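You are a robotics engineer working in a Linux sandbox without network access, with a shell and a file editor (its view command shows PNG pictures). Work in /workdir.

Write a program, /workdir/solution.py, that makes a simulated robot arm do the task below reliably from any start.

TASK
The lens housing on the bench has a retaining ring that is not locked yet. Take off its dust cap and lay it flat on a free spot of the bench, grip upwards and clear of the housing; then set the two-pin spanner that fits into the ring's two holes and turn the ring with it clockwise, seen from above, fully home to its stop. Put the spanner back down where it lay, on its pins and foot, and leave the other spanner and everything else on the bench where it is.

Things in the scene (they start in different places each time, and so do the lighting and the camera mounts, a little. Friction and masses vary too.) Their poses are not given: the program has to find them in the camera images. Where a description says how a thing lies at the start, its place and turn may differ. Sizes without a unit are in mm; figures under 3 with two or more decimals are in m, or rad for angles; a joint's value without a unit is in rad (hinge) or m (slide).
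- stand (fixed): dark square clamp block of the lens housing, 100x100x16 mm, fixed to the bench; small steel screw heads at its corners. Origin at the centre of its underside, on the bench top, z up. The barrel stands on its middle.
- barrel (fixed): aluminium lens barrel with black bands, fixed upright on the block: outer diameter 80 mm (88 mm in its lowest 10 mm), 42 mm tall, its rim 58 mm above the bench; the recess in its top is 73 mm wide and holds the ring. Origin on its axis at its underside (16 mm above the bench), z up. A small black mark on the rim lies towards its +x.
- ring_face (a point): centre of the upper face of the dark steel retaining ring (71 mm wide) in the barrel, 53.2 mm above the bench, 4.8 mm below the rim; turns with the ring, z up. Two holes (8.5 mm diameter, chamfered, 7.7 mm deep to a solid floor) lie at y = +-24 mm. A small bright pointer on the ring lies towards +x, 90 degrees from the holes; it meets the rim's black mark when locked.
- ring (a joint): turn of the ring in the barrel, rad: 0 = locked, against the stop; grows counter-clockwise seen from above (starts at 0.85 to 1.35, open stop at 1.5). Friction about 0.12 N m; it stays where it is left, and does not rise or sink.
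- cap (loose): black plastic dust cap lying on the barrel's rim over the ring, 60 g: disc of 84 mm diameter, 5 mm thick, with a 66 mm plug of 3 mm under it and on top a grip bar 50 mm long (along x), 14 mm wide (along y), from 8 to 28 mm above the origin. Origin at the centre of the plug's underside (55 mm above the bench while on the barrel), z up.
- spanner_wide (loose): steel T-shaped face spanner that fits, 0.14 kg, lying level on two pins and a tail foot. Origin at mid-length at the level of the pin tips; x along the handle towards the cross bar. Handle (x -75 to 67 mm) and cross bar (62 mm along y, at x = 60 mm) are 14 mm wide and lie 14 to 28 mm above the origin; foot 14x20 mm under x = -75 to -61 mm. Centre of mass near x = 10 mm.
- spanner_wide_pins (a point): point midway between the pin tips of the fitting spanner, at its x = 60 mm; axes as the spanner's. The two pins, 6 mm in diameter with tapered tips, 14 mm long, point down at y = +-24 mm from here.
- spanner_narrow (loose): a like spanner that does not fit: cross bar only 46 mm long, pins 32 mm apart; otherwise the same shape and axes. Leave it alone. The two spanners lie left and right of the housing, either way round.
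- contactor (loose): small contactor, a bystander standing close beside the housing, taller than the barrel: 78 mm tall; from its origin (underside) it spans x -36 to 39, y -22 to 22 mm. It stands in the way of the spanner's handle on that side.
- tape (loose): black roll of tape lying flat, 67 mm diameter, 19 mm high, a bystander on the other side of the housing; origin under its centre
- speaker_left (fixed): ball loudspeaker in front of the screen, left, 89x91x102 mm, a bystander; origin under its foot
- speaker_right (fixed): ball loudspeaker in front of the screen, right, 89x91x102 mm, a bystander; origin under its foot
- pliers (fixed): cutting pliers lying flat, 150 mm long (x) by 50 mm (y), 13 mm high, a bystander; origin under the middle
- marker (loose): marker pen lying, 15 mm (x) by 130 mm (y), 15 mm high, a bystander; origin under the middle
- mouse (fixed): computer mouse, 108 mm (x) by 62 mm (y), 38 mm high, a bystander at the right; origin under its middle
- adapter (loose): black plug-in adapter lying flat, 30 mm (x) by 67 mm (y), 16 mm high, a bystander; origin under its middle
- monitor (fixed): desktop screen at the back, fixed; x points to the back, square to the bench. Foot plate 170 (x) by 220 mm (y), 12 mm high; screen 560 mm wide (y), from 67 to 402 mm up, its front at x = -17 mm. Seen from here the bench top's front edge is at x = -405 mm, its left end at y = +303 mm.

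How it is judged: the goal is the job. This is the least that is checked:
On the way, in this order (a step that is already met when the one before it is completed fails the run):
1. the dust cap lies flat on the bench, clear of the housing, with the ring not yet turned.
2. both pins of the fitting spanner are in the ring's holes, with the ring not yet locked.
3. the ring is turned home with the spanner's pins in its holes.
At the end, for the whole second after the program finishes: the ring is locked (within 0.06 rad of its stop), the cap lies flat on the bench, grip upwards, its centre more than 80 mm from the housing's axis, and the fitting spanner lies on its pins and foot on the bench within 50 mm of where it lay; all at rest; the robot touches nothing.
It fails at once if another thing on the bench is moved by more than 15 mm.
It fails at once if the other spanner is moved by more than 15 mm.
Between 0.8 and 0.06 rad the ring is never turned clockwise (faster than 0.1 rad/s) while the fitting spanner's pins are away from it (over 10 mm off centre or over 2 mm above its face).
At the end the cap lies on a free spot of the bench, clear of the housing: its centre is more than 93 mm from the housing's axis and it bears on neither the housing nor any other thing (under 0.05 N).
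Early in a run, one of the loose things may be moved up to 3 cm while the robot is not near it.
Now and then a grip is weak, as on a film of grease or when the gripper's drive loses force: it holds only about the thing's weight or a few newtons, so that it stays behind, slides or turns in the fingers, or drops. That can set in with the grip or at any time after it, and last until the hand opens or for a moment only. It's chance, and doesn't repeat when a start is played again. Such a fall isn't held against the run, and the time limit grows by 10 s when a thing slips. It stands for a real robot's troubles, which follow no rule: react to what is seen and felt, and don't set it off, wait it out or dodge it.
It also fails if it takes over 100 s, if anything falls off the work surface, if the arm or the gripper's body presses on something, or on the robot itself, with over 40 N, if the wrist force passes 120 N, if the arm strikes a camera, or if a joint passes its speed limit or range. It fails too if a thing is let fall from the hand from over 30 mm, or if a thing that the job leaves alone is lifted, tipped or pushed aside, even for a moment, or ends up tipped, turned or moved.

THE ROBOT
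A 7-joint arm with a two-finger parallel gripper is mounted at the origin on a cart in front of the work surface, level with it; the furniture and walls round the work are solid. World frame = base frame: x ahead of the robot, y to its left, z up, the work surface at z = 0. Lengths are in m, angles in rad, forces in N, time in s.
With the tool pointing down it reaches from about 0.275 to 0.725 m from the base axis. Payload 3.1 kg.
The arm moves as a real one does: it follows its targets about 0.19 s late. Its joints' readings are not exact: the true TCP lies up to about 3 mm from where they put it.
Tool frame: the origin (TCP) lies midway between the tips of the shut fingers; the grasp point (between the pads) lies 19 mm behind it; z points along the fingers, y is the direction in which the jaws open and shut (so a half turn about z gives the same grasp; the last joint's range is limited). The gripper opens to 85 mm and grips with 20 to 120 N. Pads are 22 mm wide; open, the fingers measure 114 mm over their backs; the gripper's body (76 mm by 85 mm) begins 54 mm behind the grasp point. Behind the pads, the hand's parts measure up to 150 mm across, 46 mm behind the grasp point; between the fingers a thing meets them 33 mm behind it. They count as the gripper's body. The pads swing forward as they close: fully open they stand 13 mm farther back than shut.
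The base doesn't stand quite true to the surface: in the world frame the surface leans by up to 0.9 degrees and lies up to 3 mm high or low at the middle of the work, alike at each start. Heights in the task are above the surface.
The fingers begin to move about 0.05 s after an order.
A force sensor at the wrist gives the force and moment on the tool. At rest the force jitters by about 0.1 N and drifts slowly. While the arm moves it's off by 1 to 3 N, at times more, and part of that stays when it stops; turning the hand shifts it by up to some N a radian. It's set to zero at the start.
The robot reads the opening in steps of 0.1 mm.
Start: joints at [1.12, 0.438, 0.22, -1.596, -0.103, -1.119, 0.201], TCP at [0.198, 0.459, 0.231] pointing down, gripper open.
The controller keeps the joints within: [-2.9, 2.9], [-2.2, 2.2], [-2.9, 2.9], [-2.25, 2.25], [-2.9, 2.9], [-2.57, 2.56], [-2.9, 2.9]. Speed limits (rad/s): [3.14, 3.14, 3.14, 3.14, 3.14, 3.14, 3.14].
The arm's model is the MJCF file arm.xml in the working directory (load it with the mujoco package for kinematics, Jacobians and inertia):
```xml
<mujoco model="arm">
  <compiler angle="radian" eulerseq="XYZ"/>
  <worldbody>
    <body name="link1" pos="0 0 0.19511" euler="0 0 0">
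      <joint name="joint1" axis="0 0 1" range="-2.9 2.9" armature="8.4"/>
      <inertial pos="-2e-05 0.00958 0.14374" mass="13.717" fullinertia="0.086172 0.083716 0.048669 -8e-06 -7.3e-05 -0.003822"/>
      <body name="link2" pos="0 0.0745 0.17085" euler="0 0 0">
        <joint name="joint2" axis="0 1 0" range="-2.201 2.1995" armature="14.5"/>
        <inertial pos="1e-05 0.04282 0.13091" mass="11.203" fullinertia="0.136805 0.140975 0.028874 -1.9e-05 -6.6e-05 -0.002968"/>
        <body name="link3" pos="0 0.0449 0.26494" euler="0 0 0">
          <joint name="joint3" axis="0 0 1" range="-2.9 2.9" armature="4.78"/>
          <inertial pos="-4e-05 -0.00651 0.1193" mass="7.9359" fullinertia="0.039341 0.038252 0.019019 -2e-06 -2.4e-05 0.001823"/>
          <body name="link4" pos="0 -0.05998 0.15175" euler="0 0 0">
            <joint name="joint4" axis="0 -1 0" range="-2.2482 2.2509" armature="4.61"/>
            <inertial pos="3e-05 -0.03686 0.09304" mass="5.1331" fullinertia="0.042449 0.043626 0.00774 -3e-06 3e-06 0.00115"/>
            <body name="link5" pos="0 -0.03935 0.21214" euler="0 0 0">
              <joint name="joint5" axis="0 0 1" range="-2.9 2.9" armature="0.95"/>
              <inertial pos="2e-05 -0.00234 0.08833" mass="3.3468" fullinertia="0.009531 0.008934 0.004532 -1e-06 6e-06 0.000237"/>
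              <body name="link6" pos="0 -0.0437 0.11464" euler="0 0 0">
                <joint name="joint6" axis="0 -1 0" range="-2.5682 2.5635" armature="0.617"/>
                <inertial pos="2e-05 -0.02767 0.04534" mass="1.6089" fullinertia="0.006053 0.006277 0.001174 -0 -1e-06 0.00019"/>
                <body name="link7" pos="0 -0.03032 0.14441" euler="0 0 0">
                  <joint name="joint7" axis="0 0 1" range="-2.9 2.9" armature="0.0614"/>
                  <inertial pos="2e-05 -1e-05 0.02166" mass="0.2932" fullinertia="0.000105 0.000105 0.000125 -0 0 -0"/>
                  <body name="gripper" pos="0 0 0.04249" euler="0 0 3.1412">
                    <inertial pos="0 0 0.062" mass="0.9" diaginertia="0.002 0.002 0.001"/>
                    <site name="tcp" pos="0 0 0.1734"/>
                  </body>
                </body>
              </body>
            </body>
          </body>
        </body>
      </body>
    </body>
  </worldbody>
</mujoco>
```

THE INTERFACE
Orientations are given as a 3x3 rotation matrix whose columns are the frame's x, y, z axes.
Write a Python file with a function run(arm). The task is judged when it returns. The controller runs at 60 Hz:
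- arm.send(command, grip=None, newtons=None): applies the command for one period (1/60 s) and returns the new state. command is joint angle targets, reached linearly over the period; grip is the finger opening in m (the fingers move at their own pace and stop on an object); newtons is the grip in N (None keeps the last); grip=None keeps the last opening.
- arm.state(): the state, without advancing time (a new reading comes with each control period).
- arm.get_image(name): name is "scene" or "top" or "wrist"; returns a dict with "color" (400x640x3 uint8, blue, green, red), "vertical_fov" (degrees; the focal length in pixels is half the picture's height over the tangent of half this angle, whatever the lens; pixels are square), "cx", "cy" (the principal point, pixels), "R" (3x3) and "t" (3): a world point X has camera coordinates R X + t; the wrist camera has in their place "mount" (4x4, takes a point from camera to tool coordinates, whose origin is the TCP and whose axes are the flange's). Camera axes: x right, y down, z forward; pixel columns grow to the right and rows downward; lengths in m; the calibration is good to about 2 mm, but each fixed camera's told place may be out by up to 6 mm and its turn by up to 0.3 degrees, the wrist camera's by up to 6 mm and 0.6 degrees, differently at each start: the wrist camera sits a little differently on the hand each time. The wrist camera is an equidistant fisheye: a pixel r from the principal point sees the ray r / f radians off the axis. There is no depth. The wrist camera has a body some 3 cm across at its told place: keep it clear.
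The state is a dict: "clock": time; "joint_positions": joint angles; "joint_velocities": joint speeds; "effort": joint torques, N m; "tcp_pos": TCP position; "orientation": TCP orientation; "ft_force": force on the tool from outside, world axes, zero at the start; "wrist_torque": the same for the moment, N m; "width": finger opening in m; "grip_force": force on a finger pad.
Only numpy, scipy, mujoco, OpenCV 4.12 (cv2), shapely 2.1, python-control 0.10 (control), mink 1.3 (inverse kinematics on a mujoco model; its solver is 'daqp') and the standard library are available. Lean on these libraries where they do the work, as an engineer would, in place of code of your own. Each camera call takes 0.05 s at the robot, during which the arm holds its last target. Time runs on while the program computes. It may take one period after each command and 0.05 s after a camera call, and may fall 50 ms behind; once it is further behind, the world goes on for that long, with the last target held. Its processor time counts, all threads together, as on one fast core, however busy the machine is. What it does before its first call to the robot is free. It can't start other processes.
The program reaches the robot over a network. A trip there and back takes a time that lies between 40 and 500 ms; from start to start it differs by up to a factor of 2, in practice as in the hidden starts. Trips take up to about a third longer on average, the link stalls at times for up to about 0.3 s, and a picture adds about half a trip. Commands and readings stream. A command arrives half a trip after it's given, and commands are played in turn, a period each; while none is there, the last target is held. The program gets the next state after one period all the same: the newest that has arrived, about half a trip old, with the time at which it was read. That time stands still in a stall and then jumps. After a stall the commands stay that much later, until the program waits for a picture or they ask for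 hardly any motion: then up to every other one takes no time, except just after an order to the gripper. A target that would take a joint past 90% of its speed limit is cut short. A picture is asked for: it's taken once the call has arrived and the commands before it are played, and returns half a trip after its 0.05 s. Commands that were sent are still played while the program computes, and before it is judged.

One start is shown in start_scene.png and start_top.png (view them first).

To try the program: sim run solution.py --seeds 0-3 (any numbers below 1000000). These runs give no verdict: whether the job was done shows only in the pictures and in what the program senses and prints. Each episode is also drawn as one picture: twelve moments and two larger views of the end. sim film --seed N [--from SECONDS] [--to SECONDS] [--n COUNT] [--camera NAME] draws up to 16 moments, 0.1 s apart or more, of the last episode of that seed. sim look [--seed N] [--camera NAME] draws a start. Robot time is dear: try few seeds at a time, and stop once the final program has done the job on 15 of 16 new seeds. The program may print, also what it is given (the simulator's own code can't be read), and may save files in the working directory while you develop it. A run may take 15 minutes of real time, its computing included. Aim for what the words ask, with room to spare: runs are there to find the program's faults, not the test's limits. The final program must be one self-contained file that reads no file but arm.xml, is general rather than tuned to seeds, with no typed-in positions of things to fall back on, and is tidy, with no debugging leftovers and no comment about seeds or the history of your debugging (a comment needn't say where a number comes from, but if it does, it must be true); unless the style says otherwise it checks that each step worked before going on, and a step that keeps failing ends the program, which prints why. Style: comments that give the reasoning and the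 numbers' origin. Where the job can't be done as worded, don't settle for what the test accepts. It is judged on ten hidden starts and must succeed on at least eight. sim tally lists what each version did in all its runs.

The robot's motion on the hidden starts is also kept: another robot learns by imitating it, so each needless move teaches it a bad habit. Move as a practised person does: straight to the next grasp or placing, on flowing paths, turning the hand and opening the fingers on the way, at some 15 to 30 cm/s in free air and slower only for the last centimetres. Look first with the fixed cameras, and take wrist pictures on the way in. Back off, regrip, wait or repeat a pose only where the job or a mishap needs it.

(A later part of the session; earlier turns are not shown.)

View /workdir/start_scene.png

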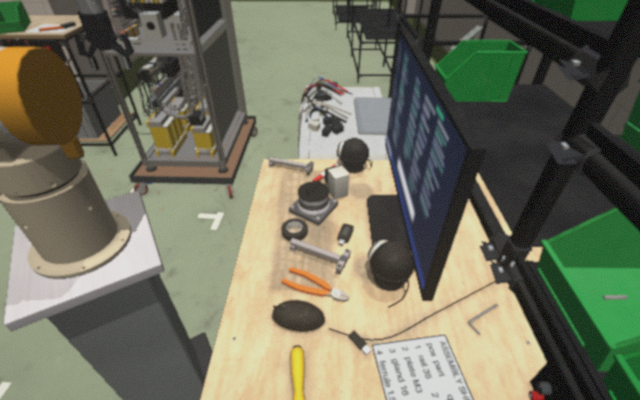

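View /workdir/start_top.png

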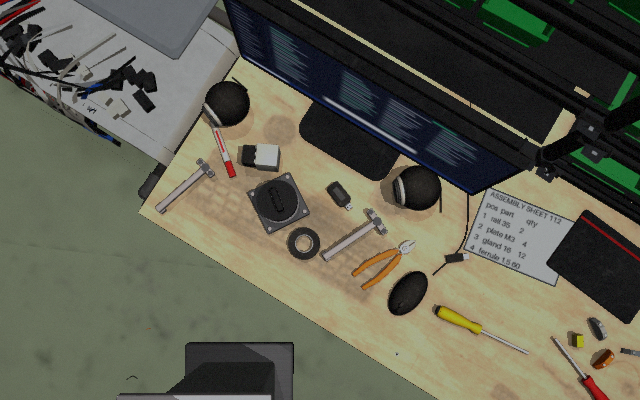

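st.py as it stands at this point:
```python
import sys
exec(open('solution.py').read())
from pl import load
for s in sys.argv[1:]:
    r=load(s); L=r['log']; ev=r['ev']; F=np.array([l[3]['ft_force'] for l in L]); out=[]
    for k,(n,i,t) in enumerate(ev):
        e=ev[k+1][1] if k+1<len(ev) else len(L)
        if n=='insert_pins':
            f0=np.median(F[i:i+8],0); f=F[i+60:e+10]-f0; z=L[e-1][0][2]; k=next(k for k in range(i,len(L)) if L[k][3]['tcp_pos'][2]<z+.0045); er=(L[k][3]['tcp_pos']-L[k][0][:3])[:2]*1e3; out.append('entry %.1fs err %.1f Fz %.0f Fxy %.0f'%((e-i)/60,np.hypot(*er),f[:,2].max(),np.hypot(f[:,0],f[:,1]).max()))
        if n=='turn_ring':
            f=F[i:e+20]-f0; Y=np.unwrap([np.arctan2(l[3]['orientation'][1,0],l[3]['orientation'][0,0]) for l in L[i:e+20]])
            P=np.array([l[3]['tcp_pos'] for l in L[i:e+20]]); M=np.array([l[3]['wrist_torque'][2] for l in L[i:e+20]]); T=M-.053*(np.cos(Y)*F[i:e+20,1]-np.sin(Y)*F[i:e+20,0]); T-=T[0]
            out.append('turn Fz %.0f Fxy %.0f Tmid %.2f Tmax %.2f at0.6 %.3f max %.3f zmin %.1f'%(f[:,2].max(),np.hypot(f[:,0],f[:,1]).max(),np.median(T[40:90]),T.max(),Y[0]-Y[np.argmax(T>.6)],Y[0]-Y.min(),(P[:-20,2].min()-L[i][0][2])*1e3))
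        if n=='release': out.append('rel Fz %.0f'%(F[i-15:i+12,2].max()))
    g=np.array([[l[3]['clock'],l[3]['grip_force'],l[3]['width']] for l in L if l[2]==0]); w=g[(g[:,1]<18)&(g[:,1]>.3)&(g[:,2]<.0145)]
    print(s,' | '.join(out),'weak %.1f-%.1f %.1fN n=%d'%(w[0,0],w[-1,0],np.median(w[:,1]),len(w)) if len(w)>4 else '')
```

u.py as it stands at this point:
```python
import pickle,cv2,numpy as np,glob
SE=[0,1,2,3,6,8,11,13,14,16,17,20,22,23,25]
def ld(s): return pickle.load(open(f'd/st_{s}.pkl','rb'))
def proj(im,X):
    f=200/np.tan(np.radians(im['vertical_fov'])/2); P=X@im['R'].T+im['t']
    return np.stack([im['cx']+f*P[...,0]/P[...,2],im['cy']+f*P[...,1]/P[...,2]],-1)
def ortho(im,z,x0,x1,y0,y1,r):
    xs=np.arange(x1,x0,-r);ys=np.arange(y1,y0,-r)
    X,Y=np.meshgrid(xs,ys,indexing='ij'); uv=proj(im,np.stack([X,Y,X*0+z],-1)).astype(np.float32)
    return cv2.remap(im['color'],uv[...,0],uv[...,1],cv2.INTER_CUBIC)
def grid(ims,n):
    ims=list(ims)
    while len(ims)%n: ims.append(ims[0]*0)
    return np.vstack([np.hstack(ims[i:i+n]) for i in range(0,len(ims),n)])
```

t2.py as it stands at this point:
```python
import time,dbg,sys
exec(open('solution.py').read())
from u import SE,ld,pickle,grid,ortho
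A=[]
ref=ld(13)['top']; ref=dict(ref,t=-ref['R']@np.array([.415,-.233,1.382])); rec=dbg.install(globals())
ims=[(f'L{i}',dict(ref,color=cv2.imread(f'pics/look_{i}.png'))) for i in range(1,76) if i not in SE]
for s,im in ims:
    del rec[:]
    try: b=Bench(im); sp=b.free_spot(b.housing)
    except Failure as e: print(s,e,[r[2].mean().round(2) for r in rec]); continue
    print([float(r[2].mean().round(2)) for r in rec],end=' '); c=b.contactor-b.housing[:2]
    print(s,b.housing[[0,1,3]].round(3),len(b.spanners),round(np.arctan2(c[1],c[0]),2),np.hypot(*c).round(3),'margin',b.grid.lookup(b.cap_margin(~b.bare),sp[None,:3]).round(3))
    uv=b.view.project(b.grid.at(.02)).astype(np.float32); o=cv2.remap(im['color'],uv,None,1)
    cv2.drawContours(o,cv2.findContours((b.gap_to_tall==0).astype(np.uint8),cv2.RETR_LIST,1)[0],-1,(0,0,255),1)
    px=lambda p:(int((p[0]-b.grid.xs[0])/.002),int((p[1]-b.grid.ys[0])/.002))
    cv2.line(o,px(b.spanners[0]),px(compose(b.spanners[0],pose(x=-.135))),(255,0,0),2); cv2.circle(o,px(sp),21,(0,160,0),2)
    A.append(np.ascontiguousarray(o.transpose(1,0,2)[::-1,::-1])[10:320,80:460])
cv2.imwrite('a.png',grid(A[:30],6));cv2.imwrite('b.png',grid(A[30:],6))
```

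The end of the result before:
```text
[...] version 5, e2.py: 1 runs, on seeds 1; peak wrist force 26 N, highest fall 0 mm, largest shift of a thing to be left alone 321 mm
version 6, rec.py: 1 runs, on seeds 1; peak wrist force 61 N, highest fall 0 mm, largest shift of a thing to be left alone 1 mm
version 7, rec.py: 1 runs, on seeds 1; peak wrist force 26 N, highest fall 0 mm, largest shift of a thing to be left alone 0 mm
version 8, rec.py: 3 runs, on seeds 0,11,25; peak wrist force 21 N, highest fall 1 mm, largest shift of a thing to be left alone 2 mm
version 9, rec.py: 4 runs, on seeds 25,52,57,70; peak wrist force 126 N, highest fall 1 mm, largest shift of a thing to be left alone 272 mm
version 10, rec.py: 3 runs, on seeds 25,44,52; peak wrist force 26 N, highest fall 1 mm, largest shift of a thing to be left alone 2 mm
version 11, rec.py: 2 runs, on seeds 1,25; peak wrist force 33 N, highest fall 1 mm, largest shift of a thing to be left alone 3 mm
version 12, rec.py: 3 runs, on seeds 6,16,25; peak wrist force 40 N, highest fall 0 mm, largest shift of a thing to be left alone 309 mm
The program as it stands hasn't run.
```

```bash
cd /workdir && python pl.py 16 && ls *.png && python st.py 16 25 6
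```

View /workdir/a.png

View /workdir/b.png

```text
a.png
b.png
c.png
start_scene.png
start_top.png
16 rel Fz 19 | entry 2.0s err 0.3 Fz 1 Fxy 1 | turn Fz 5 Fxy 3 Tmid 0.21 Tmax 0.28 at0.6 0.000 max 0.868 zmin -1.0 
25 rel Fz 15 | entry 2.5s err 0.1 Fz 1 Fxy 1 | turn Fz 12 Fxy 13 Tmid 0.20 Tmax 1.30 at0.6 1.320 max 1.346 zmin -2.3 | rel Fz 1 
6 rel Fz 16 | entry 1.9s err 0.5 Fz 1 Fxy 1 | turn Fz 17 Fxy 10 Tmid 0.23 Tmax 1.74 at0.6 1.029 max 1.068 zmin -2.0 | rel Fz 1
```

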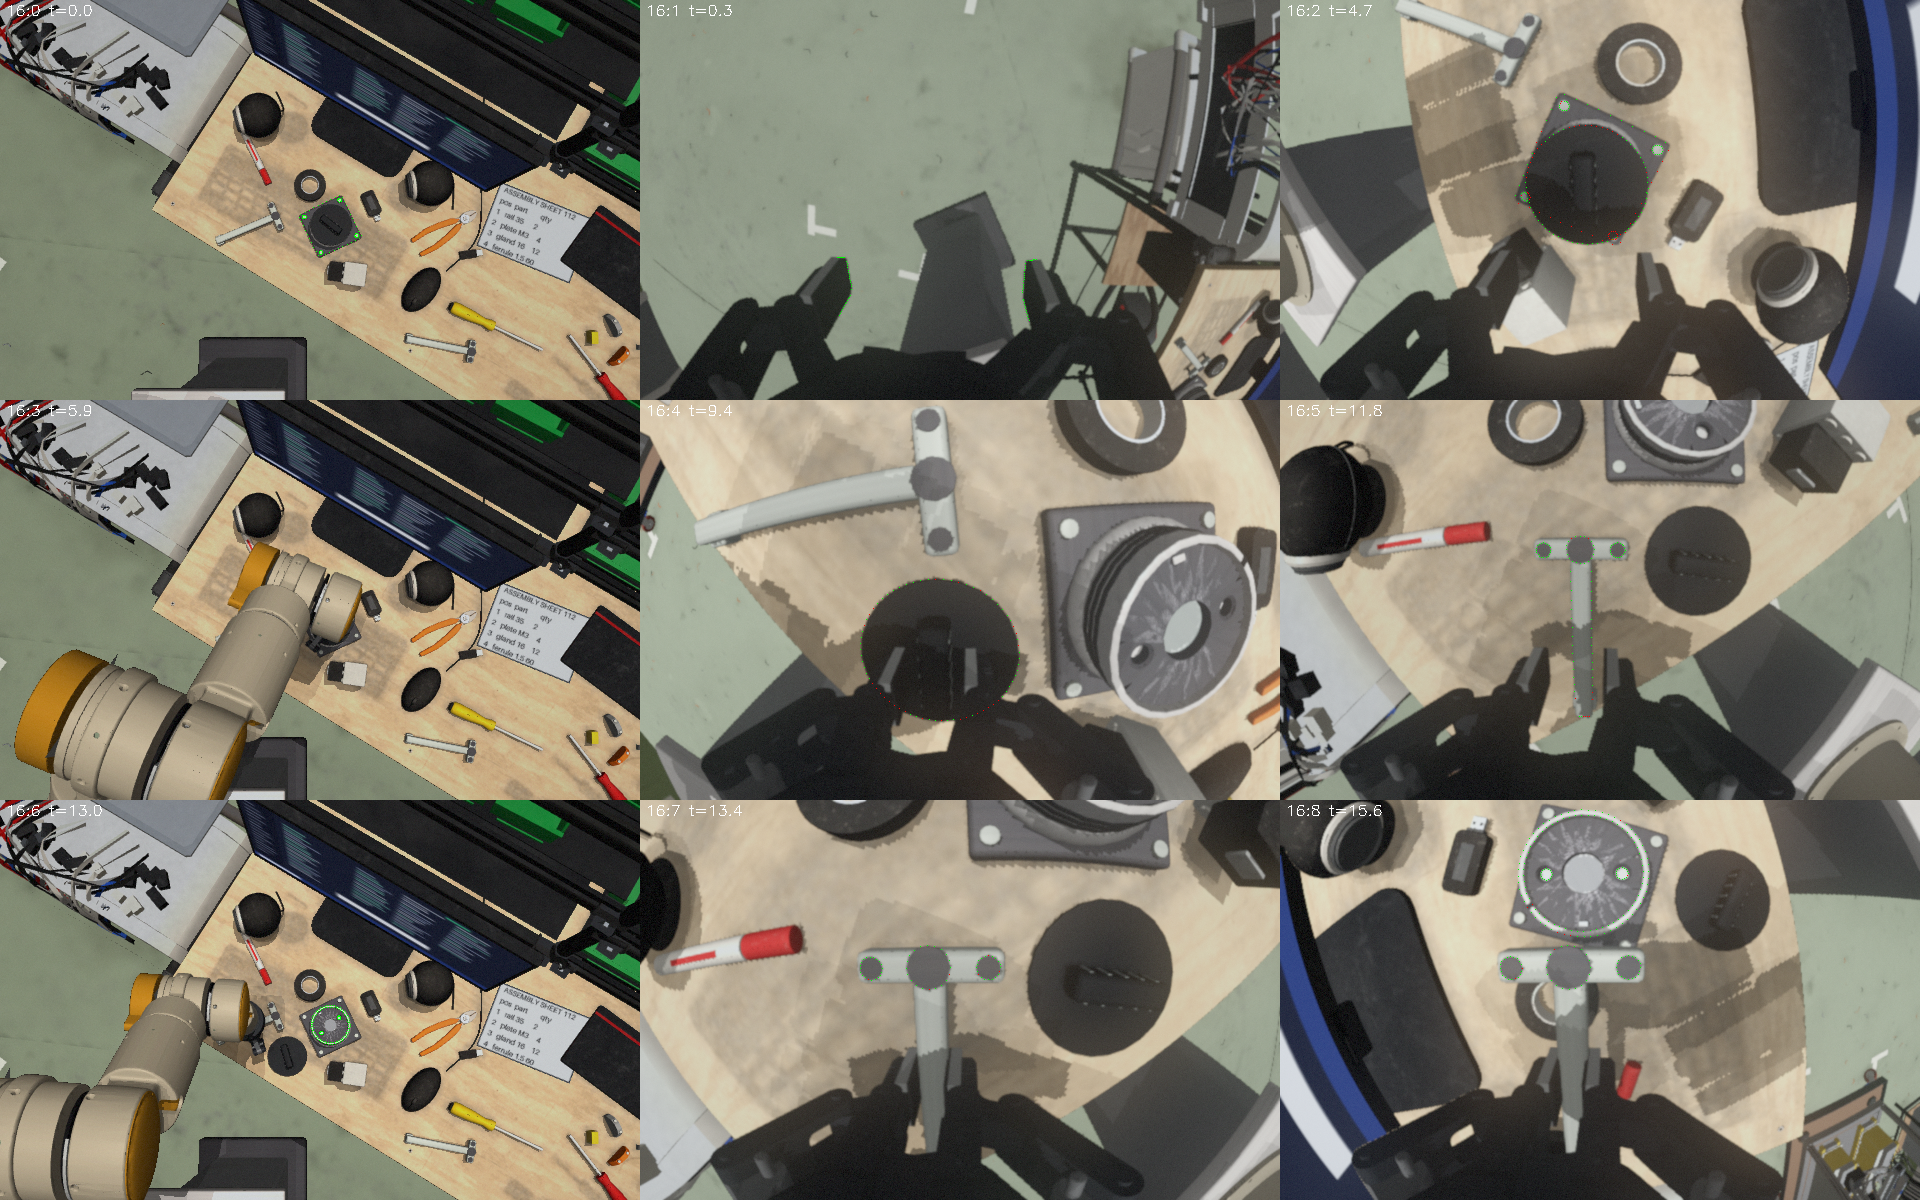

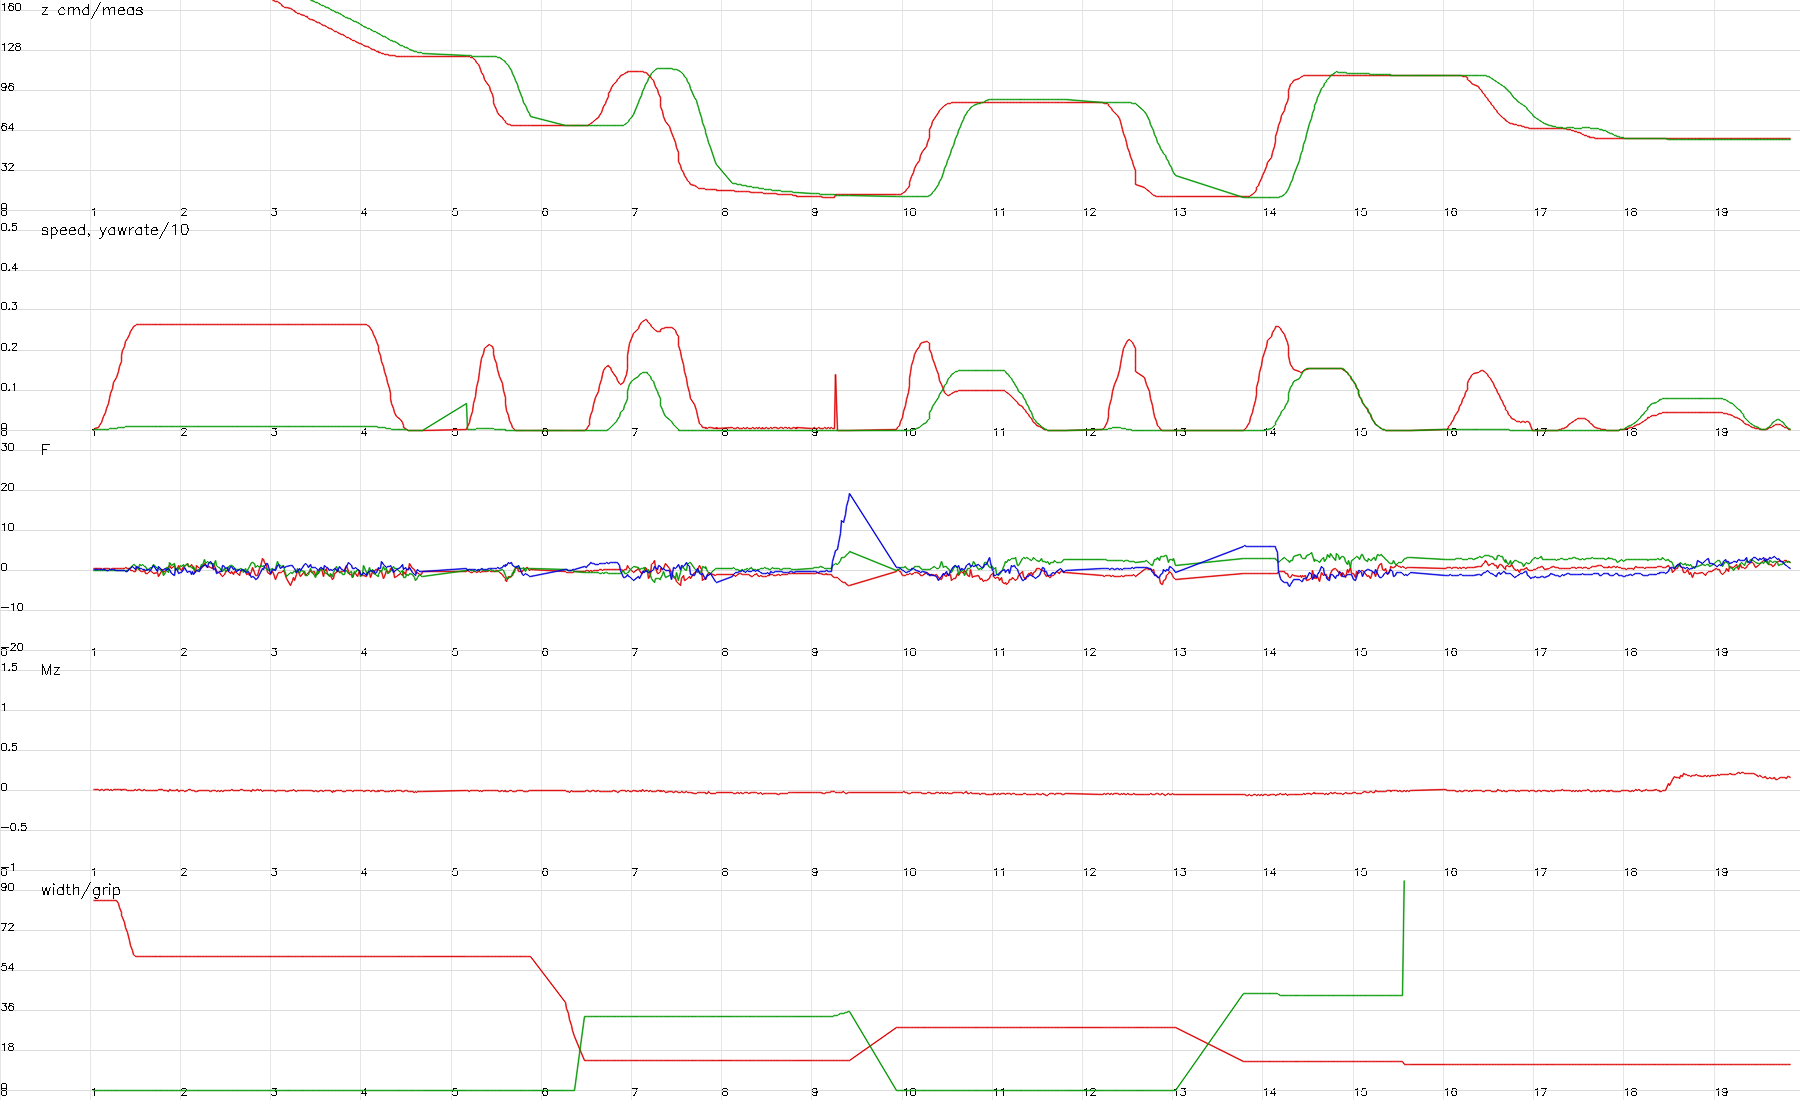

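```bash
cd /workdir && cat > t7.py <<'E'
exec(open('solution.py').read())
from u import SE,ld,pickle,grid,ortho
A=[]
ref=ld(13)['top']; ref=dict(ref,t=-ref['R']@np.array([.415,-.233,1.382]))
ims=[(f'L{i}',dict(ref,color=cv2.imread(f'pics/look_{i}.png'))) for i in range(1,76) if i not in SE]+[(f'S{i}',ld(i)['top']) for i in SE]
R=[]
for s,im in ims:
    try: b=Bench(im)
    except Failure as e: print(s,e); continue
    g=b.grid; seen=Surfaces(b.view,g,.05); fh=g.distance(b.housing)
    black = ndimage.binary_closing(seen.dark > 0.5, iterations=3) & (fh > 0.07)
    mon=opened(black,.055,g); sp=opened(black&~mon,.030,g)
    d=lambda m: fh[m].min() if m.any() else 9
    R.append((d(mon),d(sp))); 
    uv=b.view.project(b.grid.at(.05)).astype(np.float32); o=cv2.remap(im['color'],uv,None,1)
    for m,c in ((mon,(0,0,255)),(sp,(0,255,0))): cv2.drawContours(o,cv2.findContours(m.astype(np.uint8),cv2.RETR_LIST,1)[0],-1,c,2)
    px=lambda p:(int((p[0]-b.grid.xs[0])/.002),int((p[1]-b.grid.ys[0])/.002))
    cv2.circle(o,px(b.housing),68,(255,0,0),1)
    o=np.ascontiguousarray(o.transpose(1,0,2)[::-1,::-1])[0:290,100:420].copy(); cv2.putText(o,s,(3,280),0,.6,(255,255,255),2); A.append(o)
R=np.array(R); print(np.sort(R[:,0]).round(3),np.sort(R[:,1]).round(3))
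cv2.imwrite('a.png',grid(A[:36],6));cv2.imwrite('b.png',grid(A[36:72],6))
E
python t7.py
```

View /workdir/a.png

```text
[0.106 0.114 0.117 0.118 0.121 0.123 0.127 0.13  0.13  0.135 0.136 0.144
 0.156 0.156 0.17  0.17  0.171 0.172 0.172 0.173 0.173 0.175 0.176 0.176
 0.179 0.181 0.181 0.182 0.184 0.185 0.185 0.186 0.186 0.187 0.19  0.19
 0.191 0.191 0.192 0.194 0.195 0.196 0.196 0.198 0.198 0.198 0.199 0.201
 0.201 0.201 0.202 0.203 0.204 0.204 0.205 0.205 0.206 0.208 0.208 0.209
 0.21  0.21  0.21  0.211 0.212 0.212 0.213 0.216 0.216 0.218 0.219 0.219
 0.22  0.221 0.227 0.23 ] [0.098 0.108 0.143 0.151 0.155 0.16  0.165 0.166 0.166 0.166 0.173 0.173
 0.175 0.178 0.178 0.182 0.183 0.186 0.187 0.187 0.188 0.189 0.19  0.191
 0.192 0.193 0.196 0.197 0.197 0.198 0.198 0.202 0.203 0.203 0.204 0.204
 0.204 0.205 0.205 0.206 0.206 0.206 0.206 0.207 0.207 0.209 0.21  0.21
 0.21  0.21  0.212 0.213 0.213 0.214 0.215 0.215 0.216 0.216 0.218 0.219
 0.22  0.221 0.221 0.222 0.224 0.226 0.228 0.228 0.229 0.231 0.234 0.237
 0.248 0.249 0.25  0.258]
```

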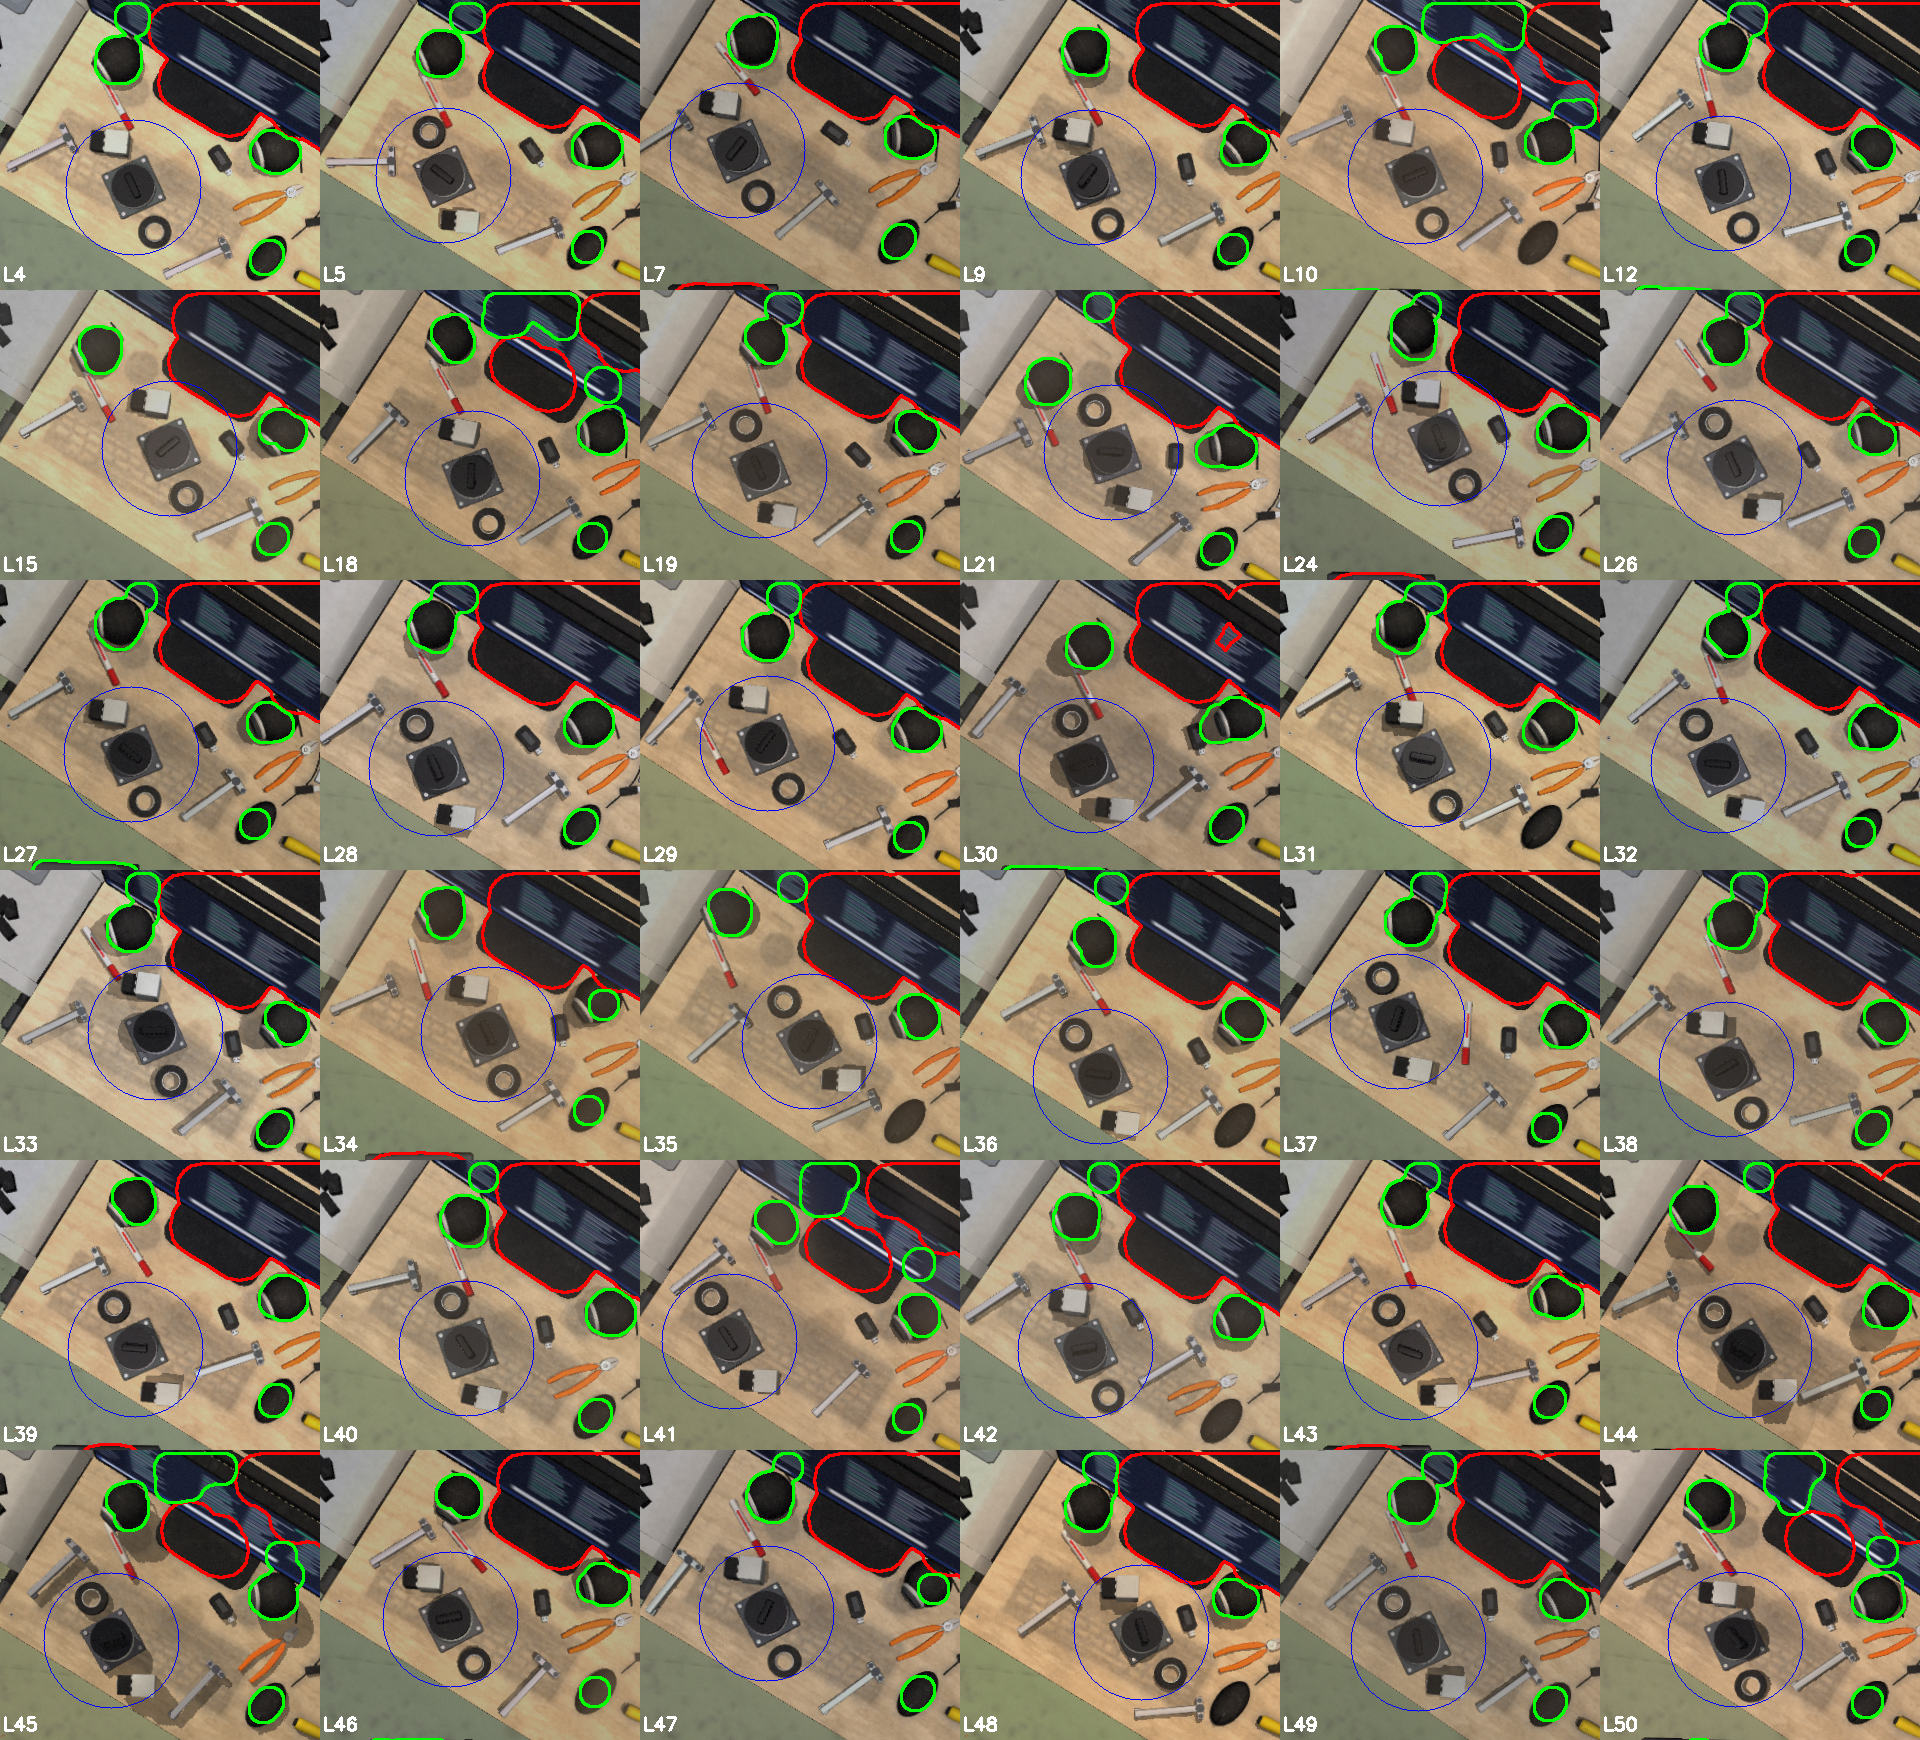

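View /workdir/b.png

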